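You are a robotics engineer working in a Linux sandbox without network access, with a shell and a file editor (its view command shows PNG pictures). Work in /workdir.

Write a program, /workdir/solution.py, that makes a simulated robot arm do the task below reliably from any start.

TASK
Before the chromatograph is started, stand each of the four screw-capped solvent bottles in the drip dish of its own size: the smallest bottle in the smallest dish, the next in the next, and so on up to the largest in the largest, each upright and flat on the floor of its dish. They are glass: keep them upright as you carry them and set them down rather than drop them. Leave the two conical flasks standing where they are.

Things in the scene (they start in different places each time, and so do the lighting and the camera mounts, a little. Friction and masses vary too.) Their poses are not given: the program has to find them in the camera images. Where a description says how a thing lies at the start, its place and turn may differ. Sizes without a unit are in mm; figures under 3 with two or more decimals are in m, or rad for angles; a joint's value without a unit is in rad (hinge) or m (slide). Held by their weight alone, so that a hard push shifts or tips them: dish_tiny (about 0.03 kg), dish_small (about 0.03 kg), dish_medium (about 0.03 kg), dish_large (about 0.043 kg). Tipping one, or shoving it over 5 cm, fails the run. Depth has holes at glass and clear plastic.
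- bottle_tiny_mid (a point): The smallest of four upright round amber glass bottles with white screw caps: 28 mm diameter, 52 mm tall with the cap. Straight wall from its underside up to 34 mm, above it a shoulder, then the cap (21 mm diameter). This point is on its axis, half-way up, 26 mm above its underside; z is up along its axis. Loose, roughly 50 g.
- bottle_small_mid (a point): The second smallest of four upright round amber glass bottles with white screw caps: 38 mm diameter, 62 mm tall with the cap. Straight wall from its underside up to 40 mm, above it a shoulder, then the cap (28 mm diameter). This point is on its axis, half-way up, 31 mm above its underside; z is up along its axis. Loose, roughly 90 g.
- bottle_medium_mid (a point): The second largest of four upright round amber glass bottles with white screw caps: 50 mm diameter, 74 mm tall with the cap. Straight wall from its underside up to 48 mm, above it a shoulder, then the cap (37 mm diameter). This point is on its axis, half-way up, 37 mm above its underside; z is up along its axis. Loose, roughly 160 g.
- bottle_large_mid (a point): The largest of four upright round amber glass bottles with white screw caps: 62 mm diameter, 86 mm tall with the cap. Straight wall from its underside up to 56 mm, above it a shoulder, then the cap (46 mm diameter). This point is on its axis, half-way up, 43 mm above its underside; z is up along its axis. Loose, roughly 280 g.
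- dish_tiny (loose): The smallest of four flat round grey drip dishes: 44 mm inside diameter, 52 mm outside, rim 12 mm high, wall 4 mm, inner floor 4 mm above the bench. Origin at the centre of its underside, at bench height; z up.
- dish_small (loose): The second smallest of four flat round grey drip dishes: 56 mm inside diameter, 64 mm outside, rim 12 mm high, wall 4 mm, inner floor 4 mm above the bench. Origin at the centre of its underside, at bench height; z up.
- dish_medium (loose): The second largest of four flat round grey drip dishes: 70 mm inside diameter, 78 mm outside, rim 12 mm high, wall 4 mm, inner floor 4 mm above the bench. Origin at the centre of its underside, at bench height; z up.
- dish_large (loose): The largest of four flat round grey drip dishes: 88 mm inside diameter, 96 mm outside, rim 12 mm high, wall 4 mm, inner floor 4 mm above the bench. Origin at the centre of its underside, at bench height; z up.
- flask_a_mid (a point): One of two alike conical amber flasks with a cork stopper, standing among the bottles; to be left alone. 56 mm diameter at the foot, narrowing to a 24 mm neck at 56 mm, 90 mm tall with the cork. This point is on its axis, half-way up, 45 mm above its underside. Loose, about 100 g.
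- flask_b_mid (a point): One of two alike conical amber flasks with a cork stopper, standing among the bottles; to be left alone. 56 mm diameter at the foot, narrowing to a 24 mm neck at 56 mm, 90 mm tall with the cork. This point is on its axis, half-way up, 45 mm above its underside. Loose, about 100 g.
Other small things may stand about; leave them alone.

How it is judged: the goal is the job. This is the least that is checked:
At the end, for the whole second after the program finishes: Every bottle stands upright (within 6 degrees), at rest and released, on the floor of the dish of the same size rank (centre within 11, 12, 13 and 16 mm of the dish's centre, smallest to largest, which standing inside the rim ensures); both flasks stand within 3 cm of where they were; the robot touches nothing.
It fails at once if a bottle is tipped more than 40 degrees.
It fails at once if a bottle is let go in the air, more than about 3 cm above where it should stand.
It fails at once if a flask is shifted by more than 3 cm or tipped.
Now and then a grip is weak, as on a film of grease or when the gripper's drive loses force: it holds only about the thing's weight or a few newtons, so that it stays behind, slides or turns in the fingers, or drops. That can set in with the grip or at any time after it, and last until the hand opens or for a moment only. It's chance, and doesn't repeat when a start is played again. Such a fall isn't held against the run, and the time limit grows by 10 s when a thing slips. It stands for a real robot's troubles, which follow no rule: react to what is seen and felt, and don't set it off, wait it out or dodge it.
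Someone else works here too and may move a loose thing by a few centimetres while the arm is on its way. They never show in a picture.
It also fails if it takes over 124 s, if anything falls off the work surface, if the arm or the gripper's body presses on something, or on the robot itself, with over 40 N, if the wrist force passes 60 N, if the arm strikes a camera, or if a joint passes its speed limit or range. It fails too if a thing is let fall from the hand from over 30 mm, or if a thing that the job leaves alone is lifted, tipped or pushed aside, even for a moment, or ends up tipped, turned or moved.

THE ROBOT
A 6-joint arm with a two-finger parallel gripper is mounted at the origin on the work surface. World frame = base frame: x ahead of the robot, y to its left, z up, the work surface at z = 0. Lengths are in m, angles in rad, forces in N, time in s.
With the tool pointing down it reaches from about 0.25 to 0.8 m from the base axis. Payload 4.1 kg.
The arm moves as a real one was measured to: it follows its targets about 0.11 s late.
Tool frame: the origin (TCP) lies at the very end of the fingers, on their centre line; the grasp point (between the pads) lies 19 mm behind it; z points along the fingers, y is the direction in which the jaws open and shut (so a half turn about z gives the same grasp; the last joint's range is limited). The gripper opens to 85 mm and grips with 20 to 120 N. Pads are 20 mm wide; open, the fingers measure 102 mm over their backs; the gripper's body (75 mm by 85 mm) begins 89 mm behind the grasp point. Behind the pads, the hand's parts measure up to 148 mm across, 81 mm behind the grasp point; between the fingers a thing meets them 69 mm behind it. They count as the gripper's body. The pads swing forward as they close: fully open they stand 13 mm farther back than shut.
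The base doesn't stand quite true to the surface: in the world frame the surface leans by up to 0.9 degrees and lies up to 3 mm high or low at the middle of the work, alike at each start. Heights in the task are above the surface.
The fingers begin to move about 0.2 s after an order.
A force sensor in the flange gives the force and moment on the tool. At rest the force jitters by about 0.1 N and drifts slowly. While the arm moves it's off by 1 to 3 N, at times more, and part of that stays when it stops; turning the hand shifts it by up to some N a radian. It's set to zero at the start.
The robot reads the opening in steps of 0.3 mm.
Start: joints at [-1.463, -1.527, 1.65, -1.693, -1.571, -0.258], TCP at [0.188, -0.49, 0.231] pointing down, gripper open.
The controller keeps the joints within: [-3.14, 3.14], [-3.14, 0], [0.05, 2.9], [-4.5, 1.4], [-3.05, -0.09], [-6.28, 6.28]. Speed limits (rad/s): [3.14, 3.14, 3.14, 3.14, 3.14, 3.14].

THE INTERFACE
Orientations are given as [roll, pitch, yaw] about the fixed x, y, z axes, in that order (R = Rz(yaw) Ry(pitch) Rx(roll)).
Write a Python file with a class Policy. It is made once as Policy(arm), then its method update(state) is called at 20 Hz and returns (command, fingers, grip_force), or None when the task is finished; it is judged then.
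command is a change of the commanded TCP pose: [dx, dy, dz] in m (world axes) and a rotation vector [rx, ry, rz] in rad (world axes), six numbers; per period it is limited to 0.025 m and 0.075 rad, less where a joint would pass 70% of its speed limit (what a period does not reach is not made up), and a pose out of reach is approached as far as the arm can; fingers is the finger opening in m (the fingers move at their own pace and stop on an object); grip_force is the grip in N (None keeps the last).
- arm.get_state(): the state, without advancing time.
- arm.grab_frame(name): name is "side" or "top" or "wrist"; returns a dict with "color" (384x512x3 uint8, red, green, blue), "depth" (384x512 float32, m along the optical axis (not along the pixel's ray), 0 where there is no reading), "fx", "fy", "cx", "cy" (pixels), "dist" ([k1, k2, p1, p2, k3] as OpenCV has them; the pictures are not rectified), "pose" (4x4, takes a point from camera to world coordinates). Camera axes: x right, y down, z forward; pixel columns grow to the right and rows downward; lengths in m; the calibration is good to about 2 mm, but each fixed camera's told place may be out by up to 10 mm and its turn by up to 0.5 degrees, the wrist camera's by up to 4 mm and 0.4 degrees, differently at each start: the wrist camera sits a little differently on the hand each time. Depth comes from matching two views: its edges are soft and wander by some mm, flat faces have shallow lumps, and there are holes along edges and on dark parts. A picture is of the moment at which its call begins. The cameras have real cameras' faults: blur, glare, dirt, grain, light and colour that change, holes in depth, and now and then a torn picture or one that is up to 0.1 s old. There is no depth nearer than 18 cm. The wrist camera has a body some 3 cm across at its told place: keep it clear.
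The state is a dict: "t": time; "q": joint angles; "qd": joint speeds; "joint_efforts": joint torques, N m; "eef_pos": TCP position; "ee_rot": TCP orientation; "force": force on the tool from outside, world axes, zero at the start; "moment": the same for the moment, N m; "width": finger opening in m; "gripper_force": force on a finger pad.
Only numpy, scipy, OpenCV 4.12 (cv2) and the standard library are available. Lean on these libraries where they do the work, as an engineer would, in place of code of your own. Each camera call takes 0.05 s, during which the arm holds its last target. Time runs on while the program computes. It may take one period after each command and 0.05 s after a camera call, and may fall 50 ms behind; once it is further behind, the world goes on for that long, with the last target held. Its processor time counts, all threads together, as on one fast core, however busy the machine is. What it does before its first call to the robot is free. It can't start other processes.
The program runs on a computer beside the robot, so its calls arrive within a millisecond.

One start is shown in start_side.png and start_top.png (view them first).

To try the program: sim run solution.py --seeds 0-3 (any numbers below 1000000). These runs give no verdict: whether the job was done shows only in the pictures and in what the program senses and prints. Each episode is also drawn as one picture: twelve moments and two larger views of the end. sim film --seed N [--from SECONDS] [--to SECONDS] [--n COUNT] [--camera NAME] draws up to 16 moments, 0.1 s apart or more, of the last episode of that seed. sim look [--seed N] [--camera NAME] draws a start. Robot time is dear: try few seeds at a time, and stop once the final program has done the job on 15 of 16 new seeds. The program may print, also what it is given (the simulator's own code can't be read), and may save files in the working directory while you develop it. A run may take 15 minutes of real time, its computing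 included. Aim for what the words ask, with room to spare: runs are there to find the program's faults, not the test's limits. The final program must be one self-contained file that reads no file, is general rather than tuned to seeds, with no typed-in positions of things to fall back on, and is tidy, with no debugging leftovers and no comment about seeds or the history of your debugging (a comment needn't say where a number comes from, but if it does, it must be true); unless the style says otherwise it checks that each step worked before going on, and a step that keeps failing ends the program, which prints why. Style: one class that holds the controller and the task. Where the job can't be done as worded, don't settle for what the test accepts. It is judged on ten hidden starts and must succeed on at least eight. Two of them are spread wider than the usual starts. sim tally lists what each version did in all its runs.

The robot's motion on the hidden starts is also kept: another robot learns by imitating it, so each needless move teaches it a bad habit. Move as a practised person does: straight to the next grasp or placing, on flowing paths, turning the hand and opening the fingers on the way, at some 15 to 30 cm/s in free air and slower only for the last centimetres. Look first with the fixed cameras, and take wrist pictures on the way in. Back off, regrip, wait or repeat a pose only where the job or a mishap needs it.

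View /workdir/start_side.png

View /workdir/start_top.png

```bash
cd /workdir; ls -la; sim --help; sim run --help; sim look --help; nproc; python3 -c "import cv2,scipy,numpy;print(cv2.__version__,scipy.__version__,numpy.__version__)"; python3 -c "import matplotlib"
```

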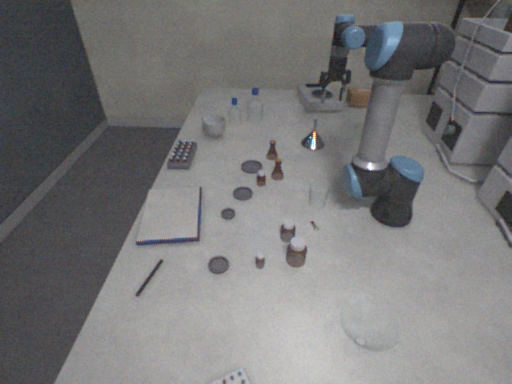

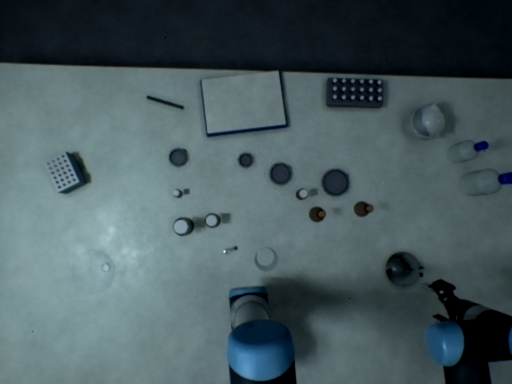

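```text
total 480
drwxr-xr-x  3 agent agent   4096 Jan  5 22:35 .
drwxr-xr-x 23 root  root    4096 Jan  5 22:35 ..
drwxr-xr-x  2 agent agent   4096 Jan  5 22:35 pics
-rw-r--r--  1 agent agent 268742 Jan  1  1970 start_side.png
-rw-r--r--  1 agent agent 205209 Jan  1  1970 start_top.png
usage: sim [-h] {run,look,film,tally} ...

positional arguments:
  {run,look,film,tally}

options:
  -h, --help            show this help message and exit
usage: sim run [-h] [--seeds SEEDS] [--film] program

positional arguments:
  program

options:
  -h, --help     show this help message and exit
  --seeds SEEDS
  --film
usage: sim look [-h] [--seed SEED] [--camera CAMERA]

options:
  -h, --help       show this help message and exit
  --seed SEED
  --camera CAMERA
4
4.12.0 1.16.1 2.3.5
Traceback (most recent call last):
  File "<string>", line 1, in <module>
    import matplotlib
ModuleNotFoundError: No module named 'matplotlib'
```

```bash
cd /workdir; for s in 1 2 3 4 5 6; do sim look --seed $s --camera top; done; ls pics; sim tally
```

```text
picture: /workdir/pics/look_1.png
picture: /workdir/pics/look_2.png
picture: /workdir/pics/look_3.png
picture: /workdir/pics/look_4.png
picture: /workdir/pics/look_5.png
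picture: /workdir/pics/look_6.png
look_1.png
look_2.png
look_3.png
look_4.png
look_5.png
look_6.png
no runs yet
```

```bash
cd /workdir; for s in 7 8 9 10 11 12; do sim look --seed $s --camera top; done; python3 -c "
import cv2,numpy as np
im=[cv2.imread(f'pics/look_{i}.png') for i in range(1,13)]
print(im[0].shape)
cv2.imwrite('m.png',np.vstack([np.hstack(im[i:i+3]) for i in range(0,12,3)]))"
```

View /workdir/m.png

```text
picture: /workdir/pics/look_7.png
picture: /workdir/pics/look_8.png
picture: /workdir/pics/look_9.png
picture: /workdir/pics/look_10.png
picture: /workdir/pics/look_11.png
picture: /workdir/pics/look_12.png
(384, 512, 3)
```

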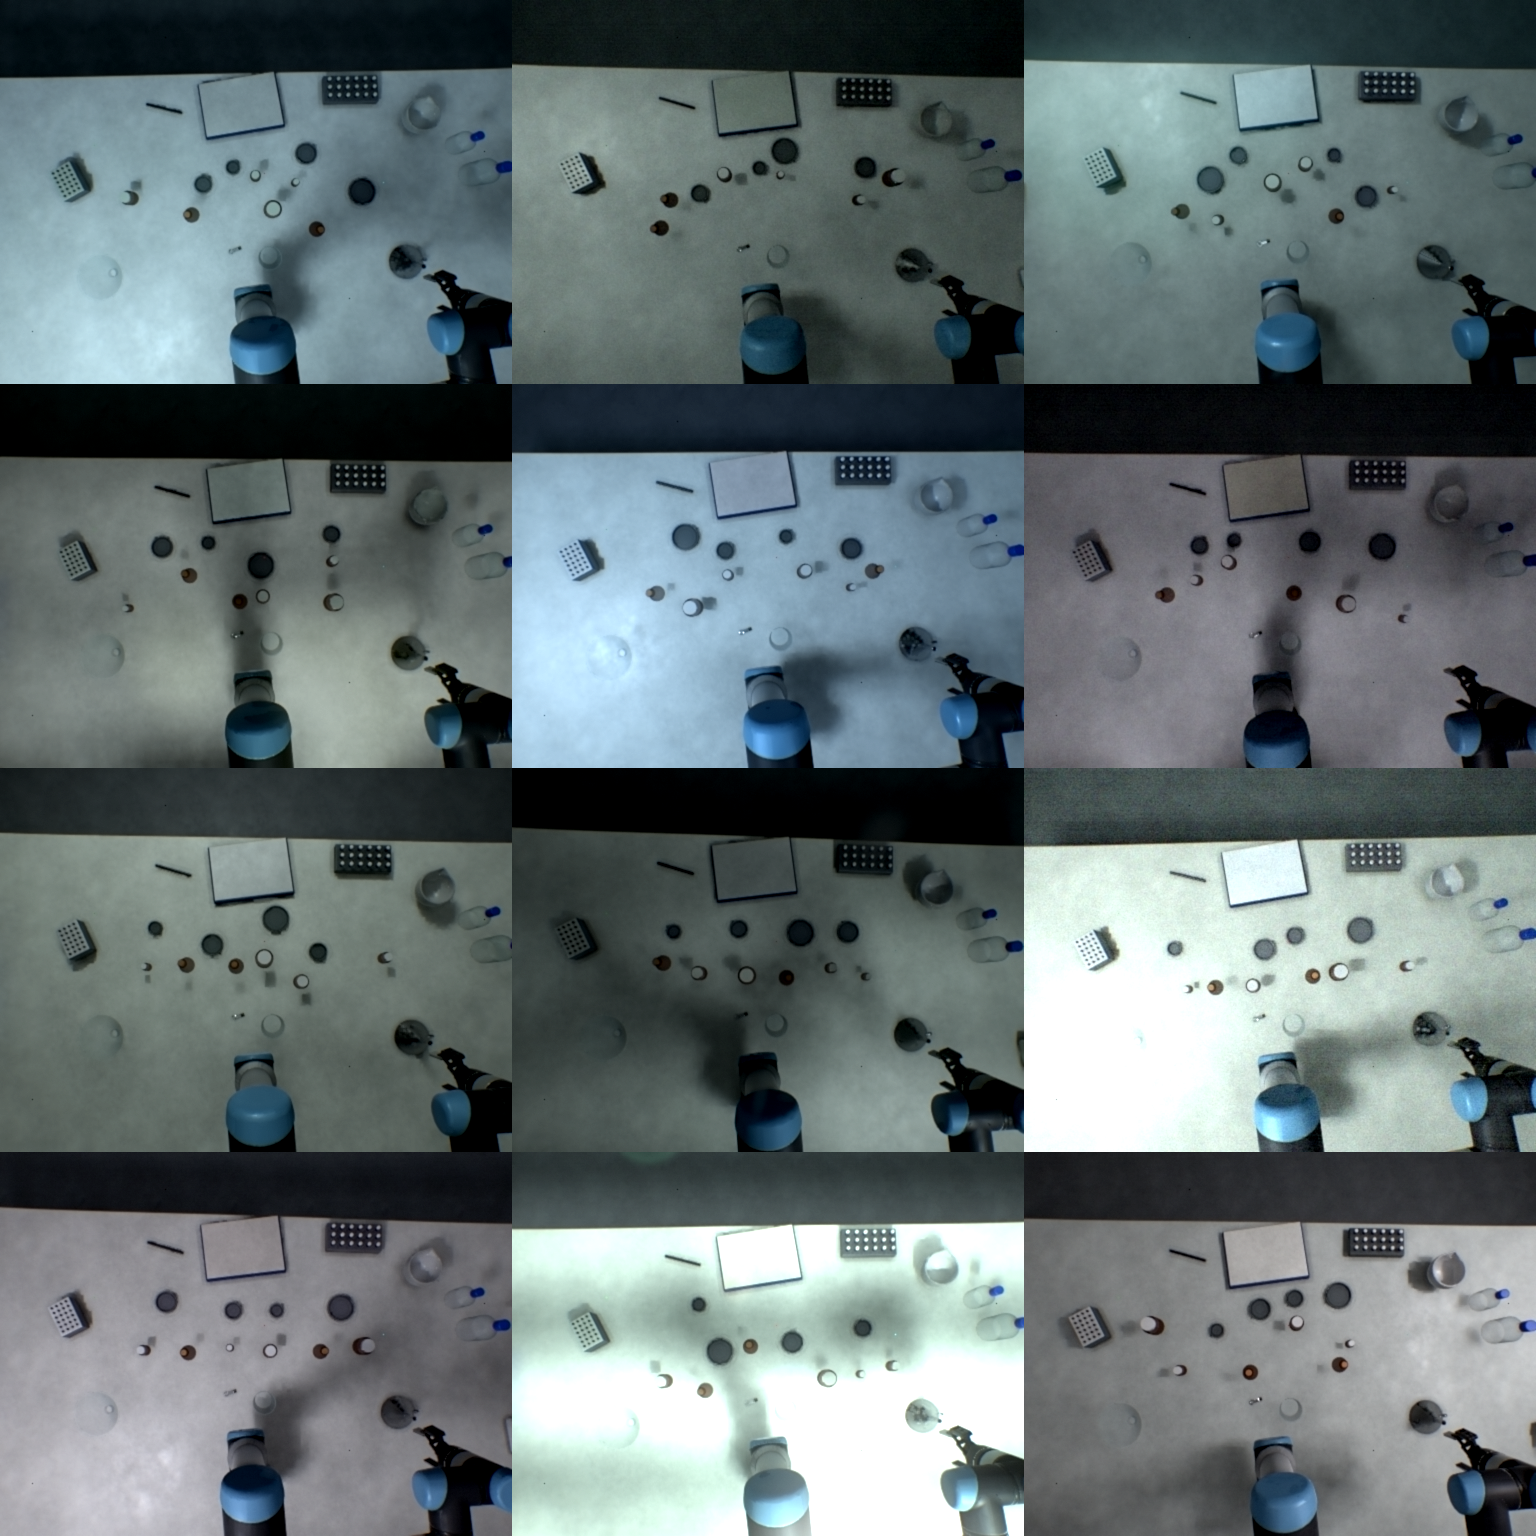

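```bash
cd /workdir; mkdir -p data; cat > probe.py <<'E'
import numpy as np, pickle, time, os
from scipy.spatial.transform import Rotation as Rot
class Policy:
    def __init__(s, arm):
        s.arm=arm; s.k=0; s.d=[]; s.p=None
    def g(s,n):
        f=s.arm.grab_frame(n); f['name']=n; f['st']=s.arm.get_state(); s.d.append(f)
    def update(s, st):
        if s.k==0:
            print(st)
            for n in ['top','top','side','side','wrist']: s.g(n)
            for f in s.d[::2]: print({k:v for k,v in f.items() if k not in('color','depth','st')})
            s.p=np.array(st['eef_pos'])
        s.k+=1
        goal=np.array([0.45,-0.1,0.2])
        d=goal-s.p; n=np.linalg.norm(d)
        if n>0.014: d*=0.014/n
        s.p+=d
        if s.k in (20,28,42): s.g('wrist')
        if s.k==42:
            s.g('top'); s.g('side'); print(st)
            pickle.dump(s.d,open('data/p%d.pkl'%len(os.listdir('data')),'wb')); return None
        return list(d)+[0,0,0],0.085,40
E
sim run probe.py --seeds 8-9; ls data
```

```text
seed 8: ran (3.85 s)
  peaks (forces smoothed over 0.04 s; joint_speed as a share of its limit): {'wrist_N': 2.48, 'joint_speed': 0.21}
  printed:
    {'t': 0.0, 'q': array([-1.4631  , -1.527096,  1.649592, -1.6932  , -1.5708  , -0.258096]), 'qd': array([-0.00060065,  0.00050944, -0.00019663,  0.00017042,  0.00065018,
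           -0.00023637]), 'joint_efforts': array([ 4.73825294e-02, -2.50698085e+01, -2.30007191e+01, -2.47140625e+00,
           -3.39272265e-02, -1.19154020e-02]), 'eef_pos': array([ 0.18778366, -0.49025672,  0.23116058]), 'ee_rot': array([-3.14157264e+00,  9.02062690e-05, -1.20500400e+00]), 'force': array([0., 0., 0.]), 'moment': array([-0.01095266,  0.00383586,  0.00232586]), 'gripper_force': 0.0, 'width': 0.08532400000000001}
    {'fx': 340.928, 'fy': 340.928, 'cx': 255.5, 'cy': 191.5, 'dist': array([-0.05,  0.06,  0.  ,  0.  ,  0.  ]), 'pose': array([[ 0.02228703, -0.99784884,  0.06165213,  0.42076601],
           [-0.99922183, -0.02424016, -0.03111523,  0.02210393],
           [ 0.03254275, -0.06091069, -0.99761258,  1.21292577],
           [ 0.        ,  0.        ,  0.        ,  1.        ]]), 'name': 'top'}
    {'fx': 312.56, 'fy': 312.12, 'cx': 259.212, 'cy': 193.892, 'dist': array([-0.05513,  0.06234, -0.00062,  0.00087, -0.02063]), 'pose': array([[-9.99976328e-01,  4.07702414e-03, -5.54264210e-03,
             4.98633276e-01],
           [ 6.87916410e-03,  6.08998630e-01, -7.93141442e-01,
             9.12108640e-01],
           [ 1.41804642e-04, -7.93160795e-01, -6.09012260e-01,
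             7.81186787e-01],
           [ 0.00000000e+00,  0.00000000e+00,  0.00000000e+00,
             1.00000000e+00]]), 'name': 'side'}
    {'fx': 391.672, 'fy': 391.672, 'cx': 253.02800000000002, 'cy': 173.652, 'dist': array([0., 0., 0., 0., 0.]), 'pose': array([[-9.33760406e-01, -3.44968313e-01, -9.53329311e-02,
             2.33319437e-01],
           [-3.57898217e-01,  8.99570307e-01,  2.50363993e-01,
            -5.58896186e-01],
           [-6.08970066e-04,  2.67899470e-01, -9.63446679e-01,
             4.19365541e-01],
           [ 0.00000000e+00,  0.00000000e+00,  0.00000000e+00,
             1.00000000e+00]]), 'name': 'wrist'}
    {'t': 2.4, 'q': array([-0.513696, -1.672716,  1.871136, -1.769124, -1.570716,  0.691128]), 'qd': array([ 0.00137055,  0.00120283,  0.00022267, -0.00183872,  0.00070551,
            0.00382119]), 'joint_efforts': array([ 1.38430566e-02, -1.82402318e+01, -2.26454703e+01, -2.50469103e+00,
            2.51462070e-03, -2.44994502e-02]), 'eef_pos': array([ 0.44997593, -0.09999973,  0.19998804]), 'ee_rot': array([-3.14158961e+00,  1.22341176e-04, -1.20482400e+00]), 'force': array([ 0.17814835,  0.52053861, -0.58031914]), 'moment': array([-0.00325896,  0.01596038,  0.00542083]), 'gripper_force': 0.0, 'width': 0.085067}
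seed 9: ran (3.85 s)
  peaks (forces smoothed over 0.04 s; joint_speed as a share of its limit): {'wrist_N': 2.48, 'joint_speed': 0.21}
  printed:
    {'t': 0.0, 'q': array([-1.4631  , -1.527096,  1.649604, -1.6932  , -1.5708  , -0.258096]), 'qd': array([-8.95196209e-04, -2.23144425e-06, -4.69867145e-04,  1.09343596e-04,
            7.70707302e-04, -8.13201006e-04]), 'joint_efforts': array([  0.03097768, -25.02032809, -22.94137594,  -2.56514727,
            -0.03271769,   0.04458834]), 'eef_pos': array([ 0.1877832 , -0.49025247,  0.23115472]), 'ee_rot': array([-3.14156958e+00,  1.01808801e-04, -1.20500400e+00]), 'force': array([0., 0., 0.]), 'moment': array([ 0.00236866, -0.00586961, -0.00555387]), 'gripper_force': 0.0, 'width': 0.08532400000000001}
    {'fx': 340.928, 'fy': 340.928, 'cx': 255.5, 'cy': 191.5, 'dist': array([-0.05,  0.06,  0.  ,  0.  ,  0.  ]), 'pose': array([[-0.02871698, -0.99561136,  0.08906941,  0.40331159],
           [-0.99956224,  0.02796753, -0.00965114,  0.01744101],
           [ 0.00711773, -0.08930757, -0.99597866,  1.21919133],
           [ 0.        ,  0.        ,  0.        ,  1.        ]]), 'name': 'top'}
    {'fx': 312.56, 'fy': 312.12, 'cx': 259.212, 'cy': 193.892, 'dist': array([-0.05513,  0.06234, -0.00062,  0.00087, -0.02063]), 'pose': array([[-0.99926432, -0.03668191,  0.01119214,  0.49866467],
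           [-0.03133225,  0.61255117, -0.78980969,  0.9296933 ],
           [ 0.02211597, -0.78957932, -0.61324986,  0.76018219],
           [ 0.        ,  0.        ,  0.        ,  1.        ]]), 'name': 'side'}
    {'fx': 391.672, 'fy': 391.672, 'cx': 253.02800000000002, 'cy': 173.652, 'dist': array([0., 0., 0., 0., 0.]), 'pose': array([[-9.33760406e-01, -3.44968313e-01, -9.53329311e-02,
             2.33317131e-01],
           [-3.57898217e-01,  8.99570307e-01,  2.50363993e-01,
            -5.58891317e-01],
           [-6.08970066e-04,  2.67899470e-01, -9.63446679e-01,
             4.19368461e-01],
           [ 0.00000000e+00,  0.00000000e+00,  0.00000000e+00,
             1.00000000e+00]]), 'name': 'wrist'}
    {'t': 2.4, 'q': array([-0.513708, -1.672716,  1.871124, -1.7691  , -1.570716,  0.691116]), 'qd': array([ 0.00151705,  0.0006946 , -0.0006164 ,  0.00018243,  0.00037259,
            0.00346667]), 'joint_efforts': array([-9.61609671e-03, -1.81899184e+01, -2.26398752e+01, -2.53152264e+00,
            2.45840334e-02, -1.08349431e-02]), 'eef_pos': array([ 0.44997231, -0.10000377,  0.19999146]), 'ee_rot': array([ 3.14158805e+00,  1.31587561e-04, -1.20482400e+00]), 'force': array([-1.0878425 ,  0.03507506, -0.83491577]), 'moment': array([-0.02485805, -0.0113505 ,  0.03223009]), 'gripper_force': 0.0, 'width': 0.085067}
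seed 8 drawn, picture: /workdir/pics/film_2_8.png
seed 9 drawn, picture: /workdir/pics/film_2_9.png
2 run
p0.pkl
p1.pkl
```

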